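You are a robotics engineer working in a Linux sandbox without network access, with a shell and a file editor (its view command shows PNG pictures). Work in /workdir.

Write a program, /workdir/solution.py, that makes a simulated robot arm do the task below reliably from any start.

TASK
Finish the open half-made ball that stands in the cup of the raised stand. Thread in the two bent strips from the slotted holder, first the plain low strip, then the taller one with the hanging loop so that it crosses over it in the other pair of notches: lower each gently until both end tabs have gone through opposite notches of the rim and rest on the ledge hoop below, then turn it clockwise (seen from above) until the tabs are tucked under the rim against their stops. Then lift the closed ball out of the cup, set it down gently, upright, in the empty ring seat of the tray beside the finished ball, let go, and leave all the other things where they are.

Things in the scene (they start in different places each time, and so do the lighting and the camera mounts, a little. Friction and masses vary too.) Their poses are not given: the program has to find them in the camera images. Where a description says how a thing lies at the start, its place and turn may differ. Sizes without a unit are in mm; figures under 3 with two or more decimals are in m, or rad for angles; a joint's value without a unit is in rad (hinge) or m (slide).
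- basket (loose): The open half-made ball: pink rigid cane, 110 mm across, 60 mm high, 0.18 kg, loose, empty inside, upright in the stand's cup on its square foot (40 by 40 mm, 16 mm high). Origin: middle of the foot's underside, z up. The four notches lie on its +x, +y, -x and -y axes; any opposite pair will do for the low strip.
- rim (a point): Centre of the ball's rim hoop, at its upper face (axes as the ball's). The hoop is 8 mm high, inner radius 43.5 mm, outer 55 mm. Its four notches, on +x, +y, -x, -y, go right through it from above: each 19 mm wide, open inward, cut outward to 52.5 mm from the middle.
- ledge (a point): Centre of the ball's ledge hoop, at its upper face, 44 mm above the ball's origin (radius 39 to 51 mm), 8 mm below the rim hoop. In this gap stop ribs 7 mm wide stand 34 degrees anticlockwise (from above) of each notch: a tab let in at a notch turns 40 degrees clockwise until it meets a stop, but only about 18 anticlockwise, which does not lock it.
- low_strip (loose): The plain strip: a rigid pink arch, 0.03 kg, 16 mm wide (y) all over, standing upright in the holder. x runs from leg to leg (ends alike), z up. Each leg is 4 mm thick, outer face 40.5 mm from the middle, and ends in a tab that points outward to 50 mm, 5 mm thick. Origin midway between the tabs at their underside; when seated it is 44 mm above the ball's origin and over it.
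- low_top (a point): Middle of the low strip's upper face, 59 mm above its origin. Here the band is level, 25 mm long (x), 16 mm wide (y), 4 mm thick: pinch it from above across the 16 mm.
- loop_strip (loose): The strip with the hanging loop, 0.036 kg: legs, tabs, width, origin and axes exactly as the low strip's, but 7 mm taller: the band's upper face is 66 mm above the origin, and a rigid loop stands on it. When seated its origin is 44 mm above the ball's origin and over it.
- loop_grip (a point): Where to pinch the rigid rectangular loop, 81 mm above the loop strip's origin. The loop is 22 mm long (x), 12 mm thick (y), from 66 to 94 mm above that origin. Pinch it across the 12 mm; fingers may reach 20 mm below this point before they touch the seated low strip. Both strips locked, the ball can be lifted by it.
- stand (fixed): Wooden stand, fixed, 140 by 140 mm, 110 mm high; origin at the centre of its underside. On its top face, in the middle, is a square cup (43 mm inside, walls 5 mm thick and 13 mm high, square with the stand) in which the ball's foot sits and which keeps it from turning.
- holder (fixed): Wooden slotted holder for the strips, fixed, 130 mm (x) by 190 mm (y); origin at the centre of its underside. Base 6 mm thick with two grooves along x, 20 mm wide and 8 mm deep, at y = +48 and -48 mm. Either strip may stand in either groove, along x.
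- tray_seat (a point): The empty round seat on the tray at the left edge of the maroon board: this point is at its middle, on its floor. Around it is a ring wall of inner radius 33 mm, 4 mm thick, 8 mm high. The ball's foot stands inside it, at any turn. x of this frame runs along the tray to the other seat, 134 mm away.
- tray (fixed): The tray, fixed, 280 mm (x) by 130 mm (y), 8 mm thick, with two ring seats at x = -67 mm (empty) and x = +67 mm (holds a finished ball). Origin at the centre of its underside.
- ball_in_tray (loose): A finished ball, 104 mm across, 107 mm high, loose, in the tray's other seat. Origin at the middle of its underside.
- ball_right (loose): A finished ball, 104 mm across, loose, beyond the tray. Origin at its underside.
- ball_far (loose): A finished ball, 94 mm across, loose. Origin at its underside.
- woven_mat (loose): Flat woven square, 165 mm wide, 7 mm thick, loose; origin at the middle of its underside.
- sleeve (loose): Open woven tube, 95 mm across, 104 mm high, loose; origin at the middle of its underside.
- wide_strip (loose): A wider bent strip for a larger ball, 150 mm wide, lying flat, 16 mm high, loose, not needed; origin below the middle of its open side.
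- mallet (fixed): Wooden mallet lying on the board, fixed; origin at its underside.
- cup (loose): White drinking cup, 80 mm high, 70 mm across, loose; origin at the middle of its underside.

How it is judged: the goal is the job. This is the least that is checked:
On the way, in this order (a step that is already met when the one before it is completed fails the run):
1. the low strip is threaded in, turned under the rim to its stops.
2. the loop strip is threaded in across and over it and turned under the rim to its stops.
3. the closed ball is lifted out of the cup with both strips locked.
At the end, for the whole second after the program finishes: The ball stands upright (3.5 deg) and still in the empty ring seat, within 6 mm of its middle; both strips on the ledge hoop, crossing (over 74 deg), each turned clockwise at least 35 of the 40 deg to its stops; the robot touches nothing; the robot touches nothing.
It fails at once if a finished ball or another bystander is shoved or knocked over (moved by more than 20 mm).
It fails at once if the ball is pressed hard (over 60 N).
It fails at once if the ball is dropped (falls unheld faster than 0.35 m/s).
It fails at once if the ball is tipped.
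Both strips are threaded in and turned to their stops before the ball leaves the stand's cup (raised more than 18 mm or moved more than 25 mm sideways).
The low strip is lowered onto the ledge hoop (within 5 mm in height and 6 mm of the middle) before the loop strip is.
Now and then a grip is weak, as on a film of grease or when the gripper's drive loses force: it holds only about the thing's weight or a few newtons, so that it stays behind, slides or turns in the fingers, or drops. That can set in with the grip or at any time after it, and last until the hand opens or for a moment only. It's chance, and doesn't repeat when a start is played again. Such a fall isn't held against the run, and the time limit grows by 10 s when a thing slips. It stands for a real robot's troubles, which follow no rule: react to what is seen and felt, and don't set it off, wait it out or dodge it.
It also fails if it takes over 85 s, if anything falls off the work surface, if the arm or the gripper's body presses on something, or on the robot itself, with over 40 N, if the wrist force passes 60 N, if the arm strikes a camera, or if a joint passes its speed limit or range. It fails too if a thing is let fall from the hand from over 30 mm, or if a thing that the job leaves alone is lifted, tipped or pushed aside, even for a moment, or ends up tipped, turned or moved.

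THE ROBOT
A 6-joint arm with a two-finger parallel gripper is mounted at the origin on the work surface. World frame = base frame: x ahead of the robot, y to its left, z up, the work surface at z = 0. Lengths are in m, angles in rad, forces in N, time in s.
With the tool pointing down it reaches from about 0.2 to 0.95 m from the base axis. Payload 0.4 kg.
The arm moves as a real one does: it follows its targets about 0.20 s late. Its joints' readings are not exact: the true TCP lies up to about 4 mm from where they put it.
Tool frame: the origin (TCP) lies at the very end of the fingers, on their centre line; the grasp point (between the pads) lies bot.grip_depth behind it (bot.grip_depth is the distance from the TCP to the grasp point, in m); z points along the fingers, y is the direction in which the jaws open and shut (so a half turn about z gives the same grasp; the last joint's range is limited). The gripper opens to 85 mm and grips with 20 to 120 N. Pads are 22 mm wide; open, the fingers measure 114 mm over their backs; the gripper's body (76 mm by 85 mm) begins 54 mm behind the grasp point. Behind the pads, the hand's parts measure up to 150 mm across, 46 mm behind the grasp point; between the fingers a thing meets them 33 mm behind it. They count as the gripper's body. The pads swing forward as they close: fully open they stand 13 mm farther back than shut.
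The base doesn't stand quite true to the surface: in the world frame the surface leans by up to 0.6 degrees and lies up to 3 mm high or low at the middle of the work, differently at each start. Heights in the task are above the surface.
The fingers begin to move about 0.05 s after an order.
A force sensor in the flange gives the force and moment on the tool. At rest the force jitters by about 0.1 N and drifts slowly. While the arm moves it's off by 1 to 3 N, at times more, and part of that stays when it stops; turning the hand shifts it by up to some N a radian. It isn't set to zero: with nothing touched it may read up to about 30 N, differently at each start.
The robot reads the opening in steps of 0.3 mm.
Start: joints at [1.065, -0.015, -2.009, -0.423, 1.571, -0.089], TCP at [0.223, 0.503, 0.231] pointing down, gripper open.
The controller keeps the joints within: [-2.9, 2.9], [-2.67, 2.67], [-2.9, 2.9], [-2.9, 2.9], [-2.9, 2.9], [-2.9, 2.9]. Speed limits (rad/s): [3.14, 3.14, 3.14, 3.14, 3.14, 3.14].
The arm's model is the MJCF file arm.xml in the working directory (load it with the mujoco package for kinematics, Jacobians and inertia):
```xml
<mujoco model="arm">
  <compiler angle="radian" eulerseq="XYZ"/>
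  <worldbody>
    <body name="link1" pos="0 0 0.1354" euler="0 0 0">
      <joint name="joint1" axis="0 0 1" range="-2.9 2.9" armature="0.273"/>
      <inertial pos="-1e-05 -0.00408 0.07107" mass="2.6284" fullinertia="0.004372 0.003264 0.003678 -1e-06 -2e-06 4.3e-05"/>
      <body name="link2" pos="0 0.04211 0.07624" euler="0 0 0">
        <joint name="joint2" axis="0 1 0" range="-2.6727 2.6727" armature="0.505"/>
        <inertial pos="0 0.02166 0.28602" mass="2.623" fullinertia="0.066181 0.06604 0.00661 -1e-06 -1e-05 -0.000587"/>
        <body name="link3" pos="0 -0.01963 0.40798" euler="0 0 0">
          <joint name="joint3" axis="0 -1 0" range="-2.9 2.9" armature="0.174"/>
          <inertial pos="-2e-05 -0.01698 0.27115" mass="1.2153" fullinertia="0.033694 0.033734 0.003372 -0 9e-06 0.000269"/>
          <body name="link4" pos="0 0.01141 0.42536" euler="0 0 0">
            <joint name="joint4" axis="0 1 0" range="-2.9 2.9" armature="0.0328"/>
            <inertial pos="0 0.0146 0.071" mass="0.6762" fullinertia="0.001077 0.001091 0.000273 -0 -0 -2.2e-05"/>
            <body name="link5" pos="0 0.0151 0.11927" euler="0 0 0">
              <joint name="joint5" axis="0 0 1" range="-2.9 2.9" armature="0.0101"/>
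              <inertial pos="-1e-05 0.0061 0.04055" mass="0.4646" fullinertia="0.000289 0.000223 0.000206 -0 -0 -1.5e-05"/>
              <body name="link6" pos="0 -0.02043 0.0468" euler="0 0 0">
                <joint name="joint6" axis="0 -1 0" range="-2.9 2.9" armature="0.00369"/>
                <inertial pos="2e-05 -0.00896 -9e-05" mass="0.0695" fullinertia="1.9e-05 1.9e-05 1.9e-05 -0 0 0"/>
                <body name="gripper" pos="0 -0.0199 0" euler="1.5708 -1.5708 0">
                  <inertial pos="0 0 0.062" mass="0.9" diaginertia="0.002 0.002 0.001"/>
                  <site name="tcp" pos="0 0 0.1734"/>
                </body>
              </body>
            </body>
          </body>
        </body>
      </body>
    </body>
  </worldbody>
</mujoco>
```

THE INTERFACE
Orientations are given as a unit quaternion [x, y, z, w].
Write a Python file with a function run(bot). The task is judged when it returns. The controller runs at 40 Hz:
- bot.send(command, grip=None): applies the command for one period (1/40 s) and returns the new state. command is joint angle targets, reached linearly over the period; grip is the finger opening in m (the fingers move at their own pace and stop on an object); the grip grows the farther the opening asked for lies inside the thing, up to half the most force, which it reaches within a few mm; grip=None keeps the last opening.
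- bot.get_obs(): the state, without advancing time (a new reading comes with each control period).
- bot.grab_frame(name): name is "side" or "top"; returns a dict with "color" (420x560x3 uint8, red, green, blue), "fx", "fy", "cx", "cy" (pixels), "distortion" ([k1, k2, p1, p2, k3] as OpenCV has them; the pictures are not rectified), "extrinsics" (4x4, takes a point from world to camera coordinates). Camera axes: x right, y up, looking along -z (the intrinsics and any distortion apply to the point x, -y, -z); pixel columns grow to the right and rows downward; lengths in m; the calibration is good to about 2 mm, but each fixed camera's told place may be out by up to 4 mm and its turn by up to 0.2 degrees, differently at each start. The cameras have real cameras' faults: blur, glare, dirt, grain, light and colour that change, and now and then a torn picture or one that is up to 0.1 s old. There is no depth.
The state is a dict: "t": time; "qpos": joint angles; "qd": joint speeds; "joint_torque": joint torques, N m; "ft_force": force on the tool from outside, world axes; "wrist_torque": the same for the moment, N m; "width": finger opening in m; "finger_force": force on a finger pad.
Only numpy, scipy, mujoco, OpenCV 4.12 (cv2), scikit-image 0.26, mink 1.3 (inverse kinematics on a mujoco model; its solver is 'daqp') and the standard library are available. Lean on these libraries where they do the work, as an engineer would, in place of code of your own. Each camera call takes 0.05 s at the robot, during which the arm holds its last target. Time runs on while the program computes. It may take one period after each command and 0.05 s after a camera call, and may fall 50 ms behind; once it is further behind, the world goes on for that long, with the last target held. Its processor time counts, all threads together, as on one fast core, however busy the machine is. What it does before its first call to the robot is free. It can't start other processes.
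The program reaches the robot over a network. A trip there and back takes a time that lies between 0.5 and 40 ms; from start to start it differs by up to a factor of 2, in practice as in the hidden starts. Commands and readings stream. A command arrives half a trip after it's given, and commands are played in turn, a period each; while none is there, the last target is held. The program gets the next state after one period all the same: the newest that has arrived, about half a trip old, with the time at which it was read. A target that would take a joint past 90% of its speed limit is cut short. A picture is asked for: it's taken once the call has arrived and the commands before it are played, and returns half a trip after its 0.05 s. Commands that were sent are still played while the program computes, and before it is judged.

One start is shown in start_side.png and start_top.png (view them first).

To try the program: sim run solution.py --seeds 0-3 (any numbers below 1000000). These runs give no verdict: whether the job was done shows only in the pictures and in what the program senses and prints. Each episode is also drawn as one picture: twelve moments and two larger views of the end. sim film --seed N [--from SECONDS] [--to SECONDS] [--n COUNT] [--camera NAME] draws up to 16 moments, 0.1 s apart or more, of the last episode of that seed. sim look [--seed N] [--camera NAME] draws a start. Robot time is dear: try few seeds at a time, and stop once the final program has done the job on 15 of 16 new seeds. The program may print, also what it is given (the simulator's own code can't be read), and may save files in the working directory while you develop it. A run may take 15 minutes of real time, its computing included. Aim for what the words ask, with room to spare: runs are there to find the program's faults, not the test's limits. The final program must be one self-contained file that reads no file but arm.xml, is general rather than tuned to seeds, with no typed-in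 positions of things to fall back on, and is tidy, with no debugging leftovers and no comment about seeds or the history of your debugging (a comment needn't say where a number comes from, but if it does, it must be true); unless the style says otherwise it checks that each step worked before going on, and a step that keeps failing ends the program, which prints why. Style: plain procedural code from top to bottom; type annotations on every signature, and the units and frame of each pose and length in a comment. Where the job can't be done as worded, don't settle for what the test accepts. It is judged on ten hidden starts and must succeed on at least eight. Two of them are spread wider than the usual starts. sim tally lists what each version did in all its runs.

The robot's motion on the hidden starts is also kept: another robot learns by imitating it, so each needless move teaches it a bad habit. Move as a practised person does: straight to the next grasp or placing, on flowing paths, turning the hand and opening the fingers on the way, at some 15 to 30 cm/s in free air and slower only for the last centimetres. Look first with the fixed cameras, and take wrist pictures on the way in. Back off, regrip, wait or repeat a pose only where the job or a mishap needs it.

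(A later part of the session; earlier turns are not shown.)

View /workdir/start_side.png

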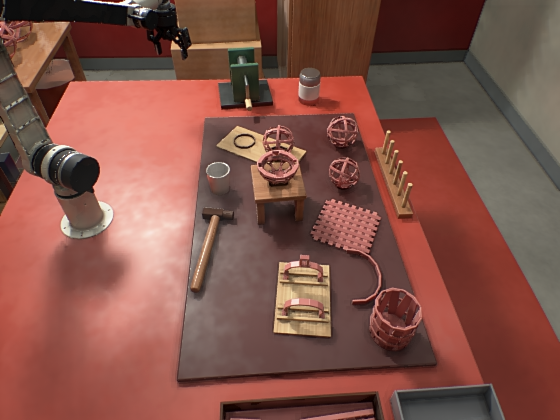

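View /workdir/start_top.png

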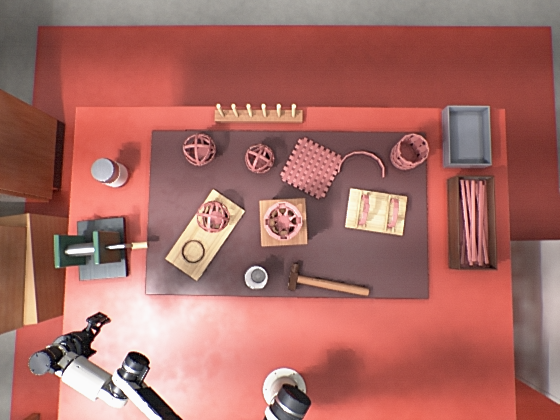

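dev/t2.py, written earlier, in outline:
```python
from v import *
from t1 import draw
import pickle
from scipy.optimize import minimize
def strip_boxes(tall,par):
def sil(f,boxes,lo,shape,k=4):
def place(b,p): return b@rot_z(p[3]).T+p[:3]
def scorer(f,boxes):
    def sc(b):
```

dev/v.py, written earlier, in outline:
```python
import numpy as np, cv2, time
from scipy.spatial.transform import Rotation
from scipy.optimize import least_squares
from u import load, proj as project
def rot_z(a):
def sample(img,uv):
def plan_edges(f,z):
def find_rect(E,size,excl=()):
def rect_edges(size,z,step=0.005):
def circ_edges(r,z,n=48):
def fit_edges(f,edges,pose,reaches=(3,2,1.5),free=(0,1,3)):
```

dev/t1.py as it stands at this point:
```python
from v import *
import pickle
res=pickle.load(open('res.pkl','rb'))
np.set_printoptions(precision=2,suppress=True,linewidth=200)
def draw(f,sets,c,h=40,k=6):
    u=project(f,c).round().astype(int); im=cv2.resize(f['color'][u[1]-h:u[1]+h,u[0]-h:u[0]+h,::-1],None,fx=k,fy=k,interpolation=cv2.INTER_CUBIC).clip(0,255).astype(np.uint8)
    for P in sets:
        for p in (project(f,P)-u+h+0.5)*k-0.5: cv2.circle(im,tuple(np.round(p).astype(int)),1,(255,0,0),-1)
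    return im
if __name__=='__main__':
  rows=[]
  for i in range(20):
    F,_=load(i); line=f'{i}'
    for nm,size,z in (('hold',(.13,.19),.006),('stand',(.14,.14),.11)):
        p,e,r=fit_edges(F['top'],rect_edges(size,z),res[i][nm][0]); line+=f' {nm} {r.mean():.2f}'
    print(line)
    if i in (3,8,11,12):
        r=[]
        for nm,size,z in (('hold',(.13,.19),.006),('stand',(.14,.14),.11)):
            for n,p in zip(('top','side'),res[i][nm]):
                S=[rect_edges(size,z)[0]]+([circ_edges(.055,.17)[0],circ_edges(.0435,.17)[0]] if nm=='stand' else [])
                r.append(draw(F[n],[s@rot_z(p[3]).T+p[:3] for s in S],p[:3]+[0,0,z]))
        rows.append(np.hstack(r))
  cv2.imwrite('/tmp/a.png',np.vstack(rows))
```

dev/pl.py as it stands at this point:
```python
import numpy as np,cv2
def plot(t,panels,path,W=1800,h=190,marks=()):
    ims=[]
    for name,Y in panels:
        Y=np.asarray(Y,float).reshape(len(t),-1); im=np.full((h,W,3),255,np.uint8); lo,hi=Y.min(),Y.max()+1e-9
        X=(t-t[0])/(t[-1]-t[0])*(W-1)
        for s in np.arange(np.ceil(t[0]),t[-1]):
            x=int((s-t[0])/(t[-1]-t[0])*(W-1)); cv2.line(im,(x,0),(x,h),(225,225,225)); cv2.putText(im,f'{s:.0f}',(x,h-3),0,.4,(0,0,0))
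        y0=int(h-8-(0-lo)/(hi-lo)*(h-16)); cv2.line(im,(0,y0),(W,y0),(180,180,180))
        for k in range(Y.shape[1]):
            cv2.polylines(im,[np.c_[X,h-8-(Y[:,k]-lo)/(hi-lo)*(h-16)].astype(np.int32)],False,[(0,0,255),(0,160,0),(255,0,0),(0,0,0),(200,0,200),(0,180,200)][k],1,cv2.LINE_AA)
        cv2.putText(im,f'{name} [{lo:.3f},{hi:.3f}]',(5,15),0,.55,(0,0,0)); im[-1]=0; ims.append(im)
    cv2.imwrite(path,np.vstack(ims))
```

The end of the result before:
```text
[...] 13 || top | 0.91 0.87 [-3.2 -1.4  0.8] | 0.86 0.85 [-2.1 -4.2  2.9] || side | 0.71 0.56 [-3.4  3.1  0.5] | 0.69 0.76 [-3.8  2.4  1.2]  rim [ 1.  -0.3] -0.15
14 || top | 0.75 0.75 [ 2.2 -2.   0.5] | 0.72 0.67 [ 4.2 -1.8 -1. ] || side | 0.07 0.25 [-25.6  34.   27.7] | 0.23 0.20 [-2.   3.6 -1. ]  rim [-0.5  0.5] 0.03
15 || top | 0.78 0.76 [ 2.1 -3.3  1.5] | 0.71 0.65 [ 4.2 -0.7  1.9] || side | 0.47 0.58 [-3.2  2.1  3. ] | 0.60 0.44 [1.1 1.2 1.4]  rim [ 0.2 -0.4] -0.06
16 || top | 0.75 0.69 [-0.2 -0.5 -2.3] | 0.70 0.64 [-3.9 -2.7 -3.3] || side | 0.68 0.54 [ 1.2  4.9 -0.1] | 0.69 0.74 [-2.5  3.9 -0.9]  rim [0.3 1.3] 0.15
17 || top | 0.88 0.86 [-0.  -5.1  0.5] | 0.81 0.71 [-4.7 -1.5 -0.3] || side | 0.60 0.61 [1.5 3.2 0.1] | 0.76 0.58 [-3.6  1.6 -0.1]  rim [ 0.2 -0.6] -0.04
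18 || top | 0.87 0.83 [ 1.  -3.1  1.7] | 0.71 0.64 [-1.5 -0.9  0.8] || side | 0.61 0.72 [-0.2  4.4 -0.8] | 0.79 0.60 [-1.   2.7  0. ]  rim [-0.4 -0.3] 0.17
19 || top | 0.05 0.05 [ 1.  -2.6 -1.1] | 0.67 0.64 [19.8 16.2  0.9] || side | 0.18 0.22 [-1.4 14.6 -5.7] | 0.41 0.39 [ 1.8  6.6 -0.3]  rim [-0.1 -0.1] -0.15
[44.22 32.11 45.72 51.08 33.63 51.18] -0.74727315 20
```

```bash
cd /workdir/dev; cat > t3.py <<'E'
from t2 import *
import t2
def strip_boxes(tall,par):
    z1,x2,z2,x3,z3=par; top=.057+.007*tall; k=.007*tall
    bars=[]
    for s in (1,-1):
        pts=[(.0385,0),(.0385,z1+k),(x2,z2+k),(x3,z3+k),(.0125,top)]
        bars+=[((s*a[0],a[1]),(s*b[0],b[1]),.004,.016) for a,b in zip(pts,pts[1:])]
        bars.append(((s*.0365,.0025),(s*.05,.0025),.005,.016))
        if tall: bars.append(((s*.0095,.066),(s*.0095,.094),.003,.012))
    bars.append(((-.0125,top),(.0125,top),.004,.016))
    if tall: bars.append(((-.011,.0925),(.011,.0925),.003,.012))
    out=[]
    for a,b,t,w in bars:
        a,b=np.array(a),np.array(b); d=(b-a)/np.linalg.norm(b-a); n=np.array([-d[1],d[0]])*t/2
        out.append([[p[0],y,p[1]] for p in (a+n,a-n,b+n,b-n) for y in (-w/2,w/2)])
    return np.array(out)
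par=np.array([.03,.036,.042,.026,.051]); items=[]
for i,loopg in ((0,1),(2,1),(4,1),(6,-1),(8,-1),(10,1),(12,-1),(13,-1),(15,1),(18,1)):
    F,_=load(i); top=F['top']
    v,xy,a=find_rect(plan_edges(top,B+.006),(.13,.19)); ed=rect_edges((.13,.19),.006)
    H=fit_edges(F['side'],ed,fit_edges(top,ed,[*xy,B,a])[0],(4,3,2,1.5))[0]
    for g in (1,-1):
        p0=H.copy(); p0[:3]+=rot_z(p0[3])@[0,g*.048,.006]; items.append([scorer(F['side'],place(strip_boxes(1,par),p0)),int(g==loopg),p0,np.zeros(3),F['side']])
def mk(x,p0): return p0+np.r_[rot_z(p0[3])@[x[0]*1e-3,x[1]*1e-3,0],x[2]/57.3]
for it in range(4):
    for I in items:
        bx=strip_boxes(I[1],par); I[3]=minimize(lambda x:-I[0](place(bx,mk(x,I[2]))),I[3],method='Nelder-Mead',options=dict(initial_simplex=I[3]+np.r_[np.zeros((1,3)),1.5*np.eye(3)],xatol=.1,fatol=1e-3)).x
    r=minimize(lambda x:-np.mean([I[0](place(strip_boxes(I[1],x*1e-3),mk(I[3],I[2]))) for I in items]),par*1e3,method='Nelder-Mead',options=dict(xatol=.2,fatol=1e-3,maxfev=150)); par=r.x*1e-3; print(r.x,r.fun)
print(np.array([I[3] for I in items]).T)
ims=[]
for I in [items[k] for k in (4,5,6,7,14,15,18,19)]:
    p=mk(I[3],I[2]); ims.append(draw(I[4],[place(strip_boxes(I[1],par),p).reshape(-1,3)],p[:3]+[0,0,.04],24,10))
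cv2.imwrite('/tmp/a.png',np.vstack([np.hstack(ims[:4]),np.hstack(ims[4:])]))
E
OMP_NUM_THREADS=1 python t3.py
```

View /tmp/a.png

```text
[30.29 45.29 23.29 39.45 42.  ] -0.7542937994003296
[29.67 45.25 23.36 39.71 42.39] -0.757994532585144
[29.67 45.25 23.36 39.71 42.39] -0.7586656212806702
[29.67 45.25 23.36 39.71 42.39] -0.7587703466415405
[[-1.59 -0.64  3.95 -0.99 -1.91 -0.36 -1.6  -1.34 -2.71 -4.36 -3.63 -0.83  0.88 -2.36 -3.47 -3.91 -2.38  1.36 -0.18 -0.44]
 [ 2.5   1.08  3.11  1.57  0.9   1.08  1.65  0.52  0.44  1.6   2.75  1.38  3.29  3.05  2.19  1.62  1.05  0.41  2.87  1.76]
 [ 0.85 -0.23  0.51  0.76 -1.24  0.16  0.71 -0.75  3.52  1.17  0.84  1.31 -0.56 -1.37  0.54  0.17  1.19  0.1   0.24 -0.06]]
```

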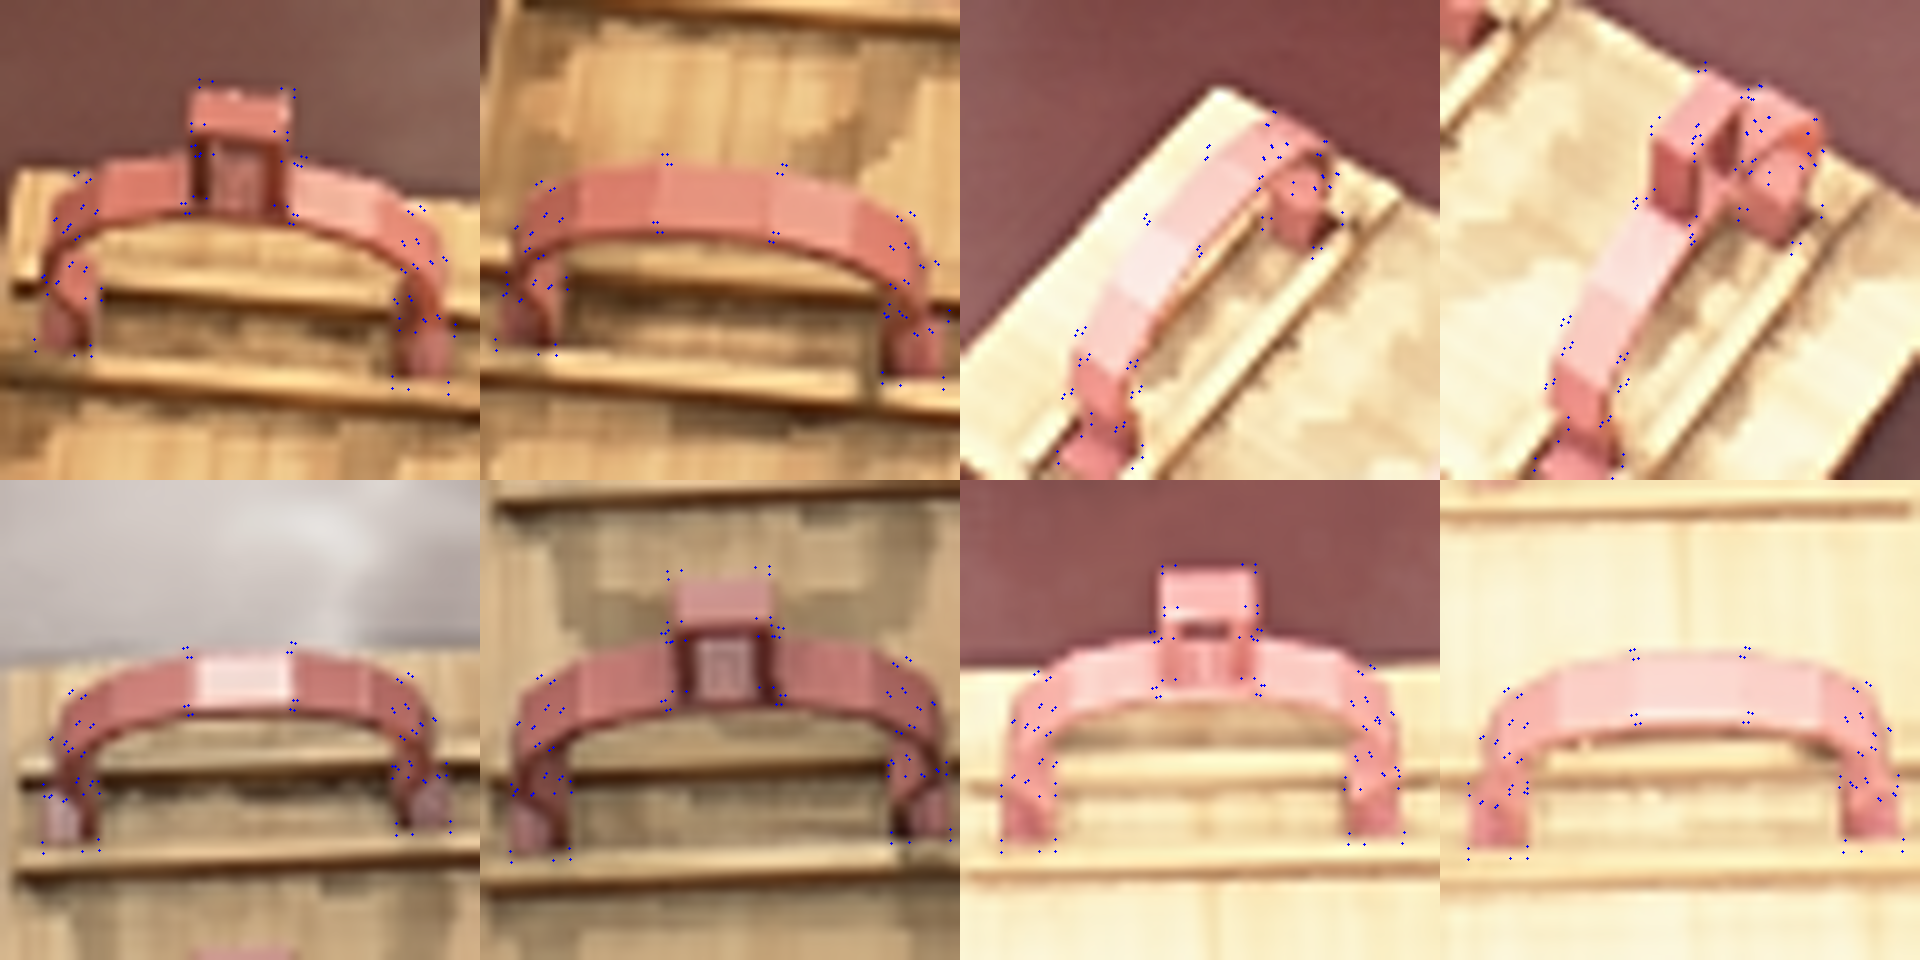

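```bash
cd /workdir/dev; python - <<'E'
s=open('t3.py').read()
s=s.replace("z1,x2,z2,x3,z3=par;","z1,x2,z2,x3,z3,x4,z4=par[7*tall:7*tall+7];")
s=s.replace("(.0385,z1+k),(x2,z2+k),(x3,z3+k),","(.0385,z1),(x2,z2),(x3,z3),(x4,z4),")
s=s.replace("par=np.array([.03,.036,.042,.026,.051])","par=np.array([18,46,23,44,38,32,50,18,46,24,44,42,32,56])*1e-3")
s=s.replace("method='Nelder-Mead',options=dict(xatol=.2,fatol=1e-3,maxfev=150)","method='Nelder-Mead',options=dict(xatol=.2,fatol=1e-3,maxfev=350,initial_simplex=par*1e3+np.r_[np.zeros((1,14)),2*np.eye(14)])")
open('t3.py','w').write(s)
E
OMP_NUM_THREADS=1 python t3.py
cat > t4.py <<'E'
from v import *
from t1 import draw
import pickle,mujoco
np.set_printoptions(precision=2,suppress=True,linewidth=200)
ims=[]
for i in (0,1):
  log,pics,H,S=pickle.load(open(f'../data/e1_{i}.pkl','rb'))
  for tag in ('grasp','lift','hover40','hover12'):
    p=[l for l in log if l['t']<pics[tag][2]['t']][-1]['p']
    for c in (0,1):
        f=pics[tag][c]
        ims.append(draw(f,[circ_edges(.028,z)[0]+p[:3] for z in (.25,)],p[:3]+[0,0,.2],30,8))
cv2.imwrite('/tmp/b.png',np.vstack([np.hstack(ims[k:k+4]) for k in range(0,16,4)]))
E
python t4.py
```

View /tmp/a.png

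View /tmp/b.png

```text
[17.23 43.65 24.64 41.9  39.21 31.16 49.58 16.49 45.88 26.61 43.79 43.39 32.45 55.61] -0.7677150964736938
[17.23 43.65 24.76 41.9  39.21 31.16 49.58 16.49 45.88 26.73 43.79 43.39 32.45 55.61] -0.7689776420593262
[17.23 43.65 24.76 41.9  39.21 31.16 49.58 16.49 45.88 26.73 43.79 43.39 32.45 55.61] -0.7691099047660828
[17.23 43.65 24.76 41.9  39.21 31.16 49.58 16.49 45.88 26.73 43.79 43.39 32.45 55.61] -0.7691231966018677
[[-1.79 -0.97  3.8  -1.09 -2.39 -0.25 -1.99 -1.01 -2.94 -4.39 -3.53 -0.81  0.66 -2.35 -3.4  -3.85 -2.39  1.35 -0.28 -0.62]
 [ 1.83  0.86  2.48  1.21  0.3   0.67  1.32  0.95 -0.17  1.18  2.12  0.68  2.57  2.64  1.59  1.16  0.17 -0.02  2.25  1.15]
 [ 0.25  0.27  1.26  0.8  -1.24 -0.2   1.29  0.96  3.79  1.34  0.56  1.25 -0.32 -0.66  0.67 -0.03 -0.22  0.27  0.23 -0.04]]
```

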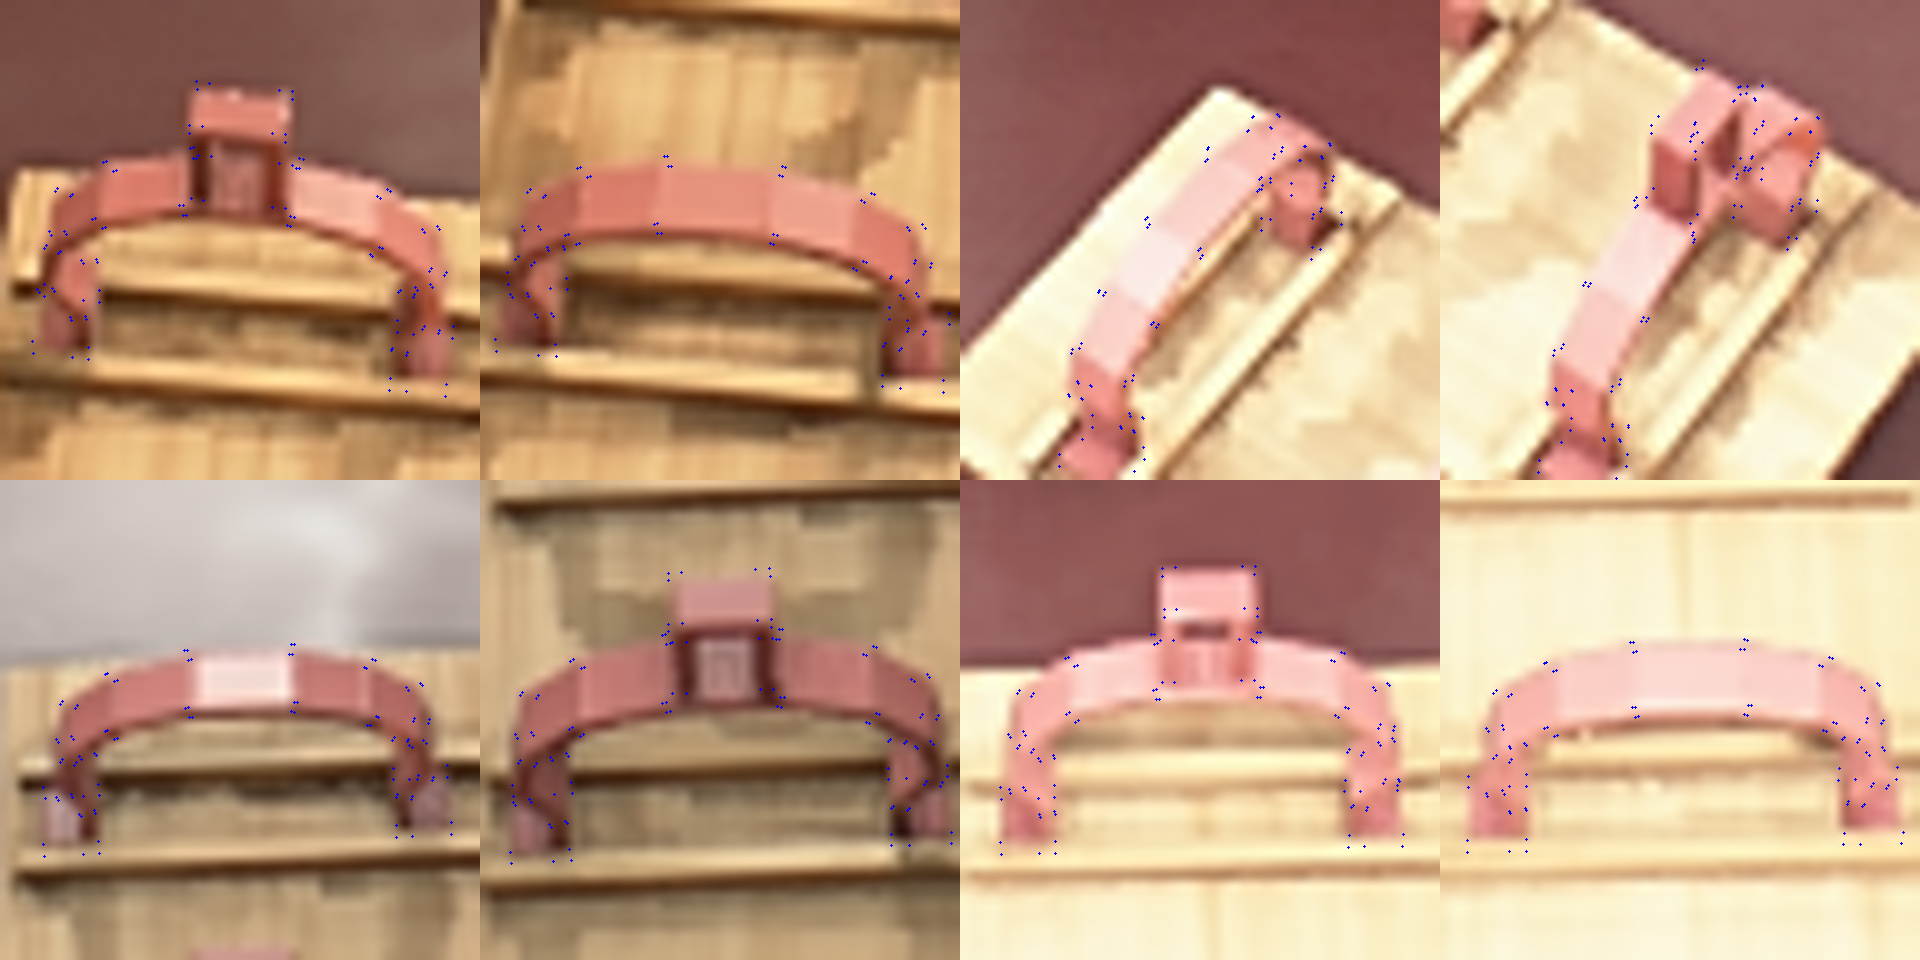

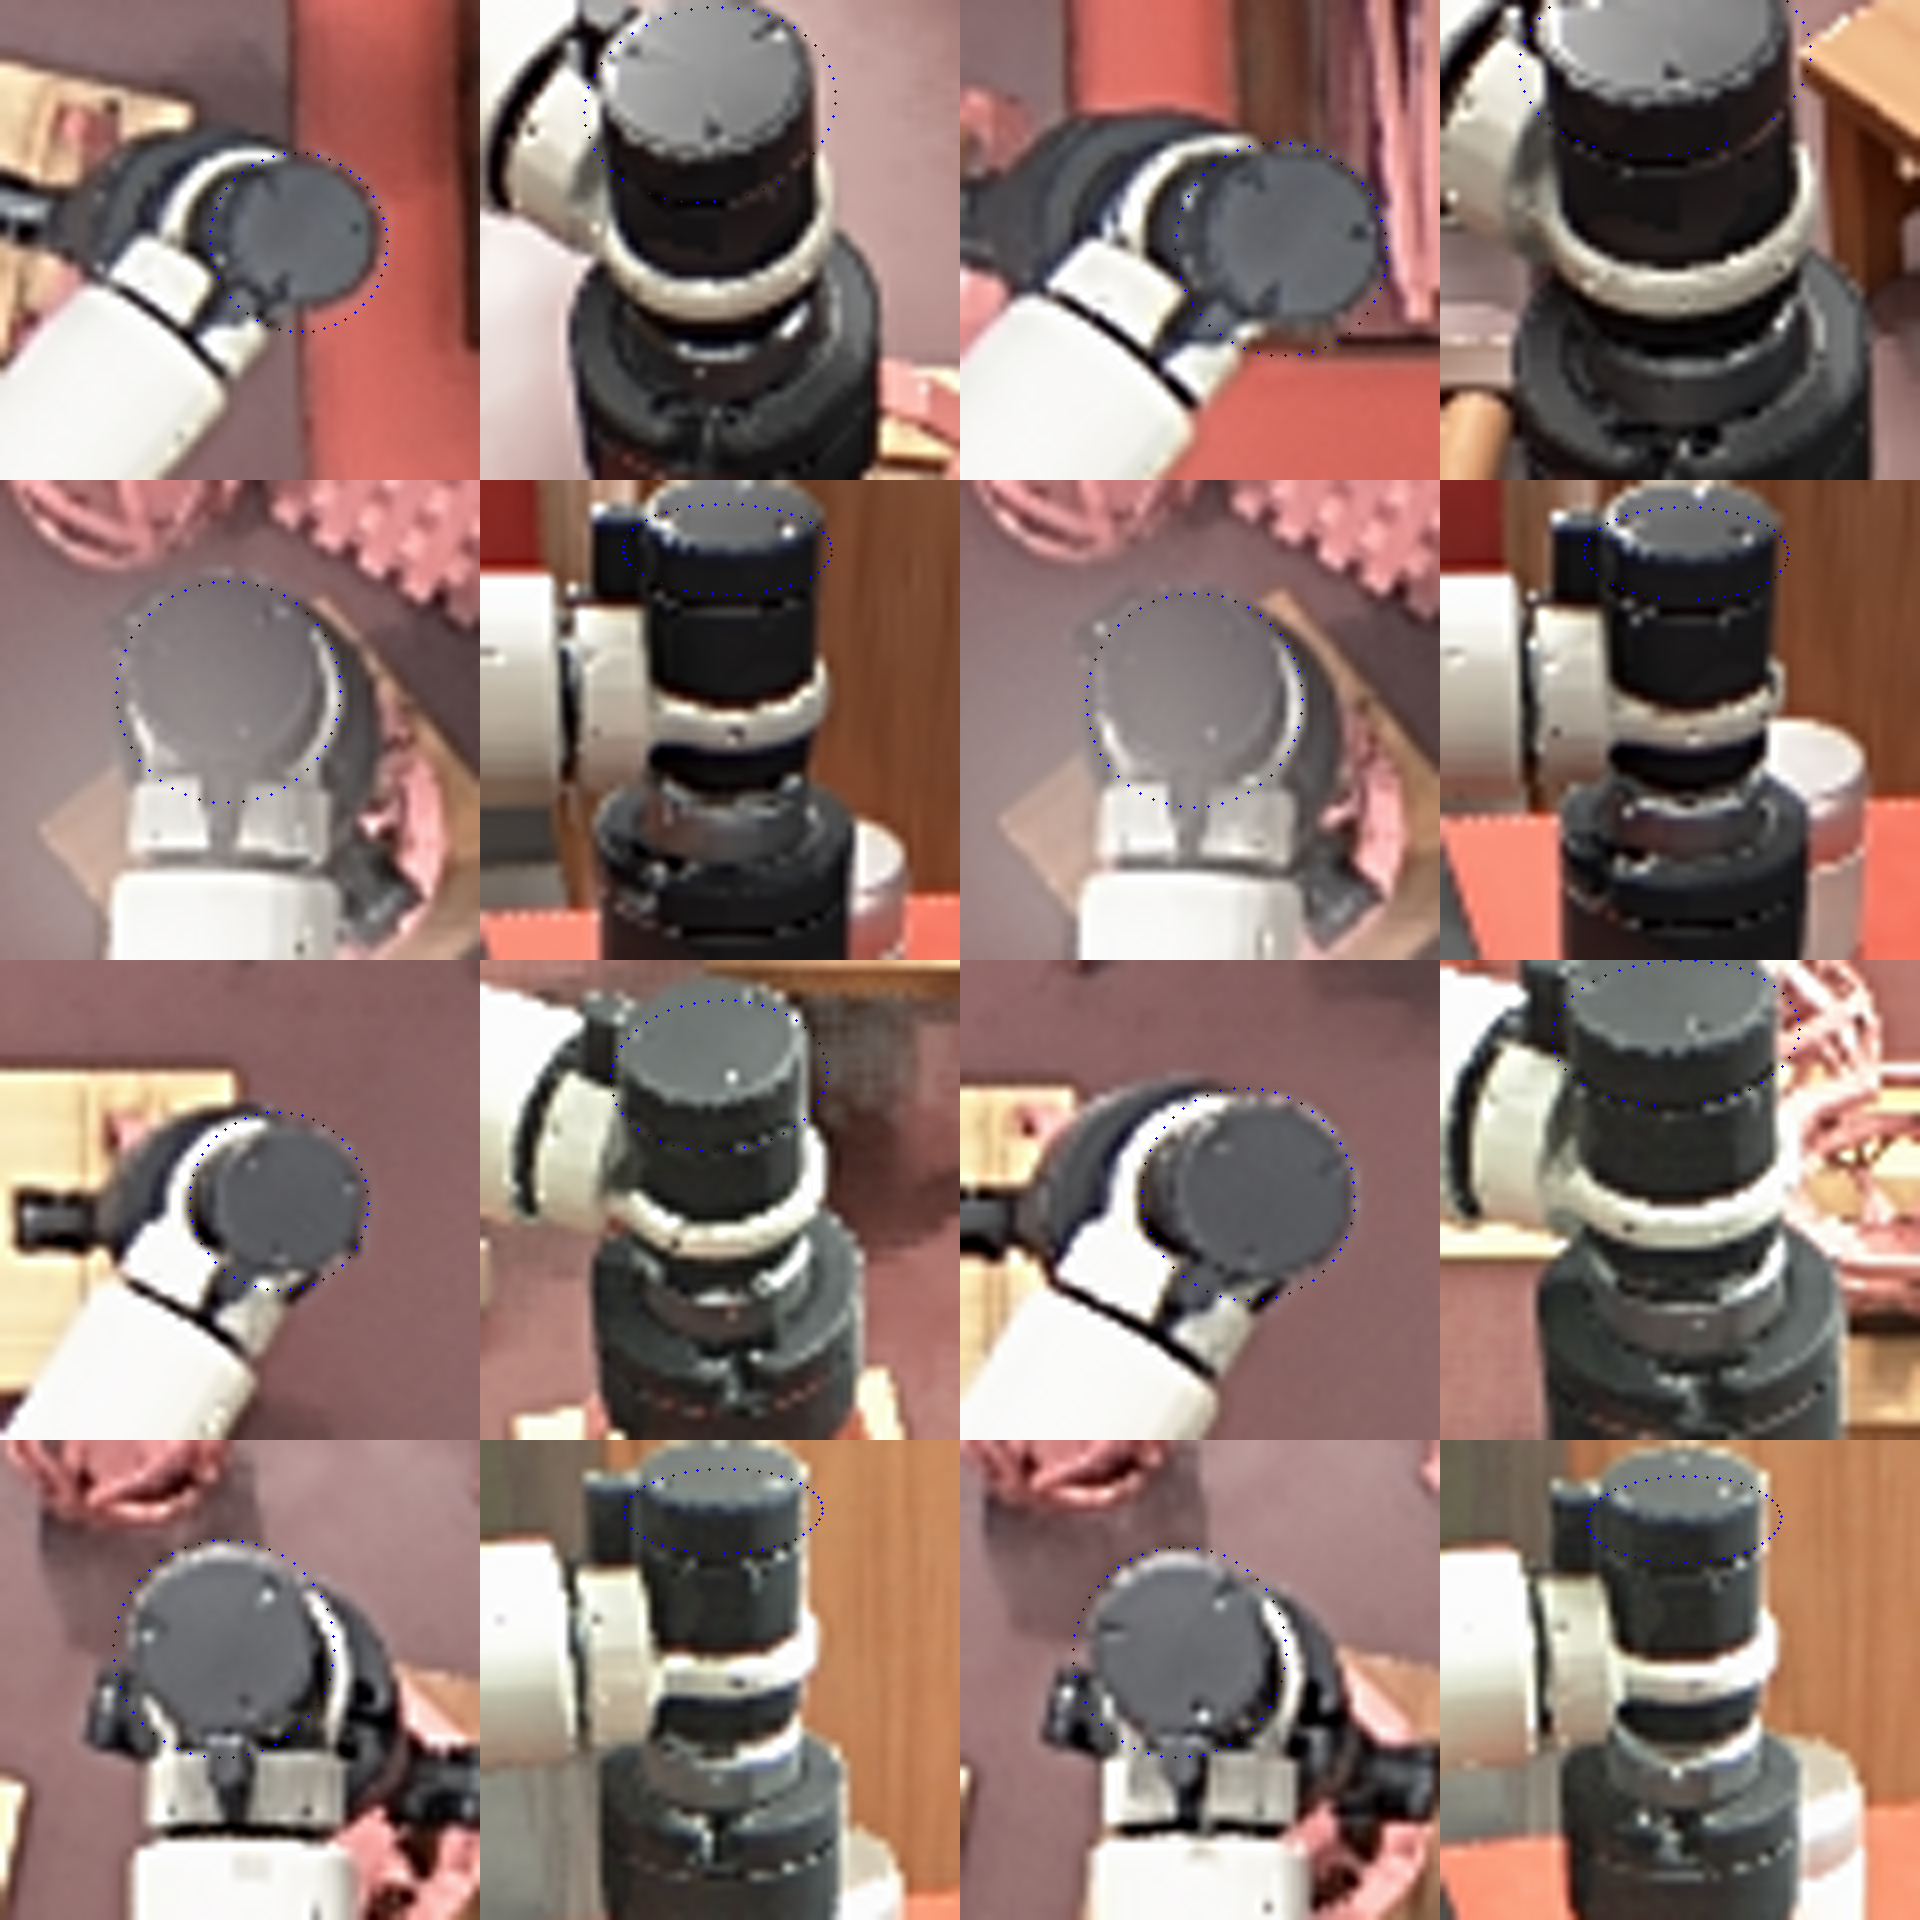

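```bash
cd /workdir/dev; cat > t5.py <<'E'
from v import *
from t1 import draw
import pickle,mujoco
from pl import plot
np.set_printoptions(precision=3,suppress=True,linewidth=200)
log,pics,H,S=pickle.load(open('../data/e1_1.pkl','rb'))
L=[l for l in log if l['t']>12.5]
g=lambda k:np.array([l[k] for l in L]); t=g('t')
plot(t,[('z',np.c_[g('cmd')[:,2],g('p')[:,2]]),('err',((g('p')-g('cmd'))*[1e3,1e3,1e3,57.3]).clip(-3,3)),('F',g('ft_force')-g('ft_force')[30]),('M',g('wrist_torque')-g('wrist_torque')[30]),('qe',(g('qpos')-g('qc')).clip(-.006,.006)),('tau',g('joint_torque')-g('joint_torque')[30])],'/tmp/a.png')
M=mujoco.MjModel.from_xml_path('../arm.xml'); D=mujoco.MjData(M)
ims=[]
for i in (0,1):
  log,pics,H,S=pickle.load(open(f'../data/e1_{i}.pkl','rb'))
  for tag in ('grasp','hover12'):
    D.qpos[:]=pics[tag][2]['qpos']; mujoco.mj_kinematics(M,D); p=D.site_xpos[0]; R=D.xmat[5].reshape(3,3); o=D.xpos[5]
    print(R,o-p)
    gx,gy=np.meshgrid(np.arange(-.05,.05,.00025),np.arange(.1,-.12,-.00025))
    ax=R[:,2]; lat=np.cross([0,0,1],ax)
    im=sample(pics[tag][0]['color'],project(pics[tag][0],o+gx[...,None]*-lat+gy[...,None]*ax))[...,::-1].clip(0,255).astype(np.uint8).copy()
    for k in range(0,880,40): im[k,:8]=255
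    im[400,::4]=(255,0,0); im[::4,200]=(255,0,0); im[::4,[80,320]]=(0,255,0)
    ims.append(im)
cv2.imwrite('/tmp/b.png',np.hstack(ims))
E
python t5.py
```

View /tmp/a.png

View /tmp/b.png

```text
[[ 0.687  0.     0.727]
 [ 0.727  0.001 -0.687]
 [-0.001  1.     0.001]] [-0.034  0.032  0.214]
[[ 0.04  -0.     0.999]
 [ 0.999  0.    -0.04 ]
 [-0.     1.     0.   ]] [-0.047  0.002  0.214]
[[ 0.515 -0.001  0.857]
 [ 0.857  0.001 -0.515]
 [-0.001  1.     0.001]] [-0.04   0.024  0.214]
[[-0.038 -0.     0.999]
 [ 0.999 -0.     0.038]
 [ 0.     1.     0.   ]] [-0.047 -0.002  0.214]
```

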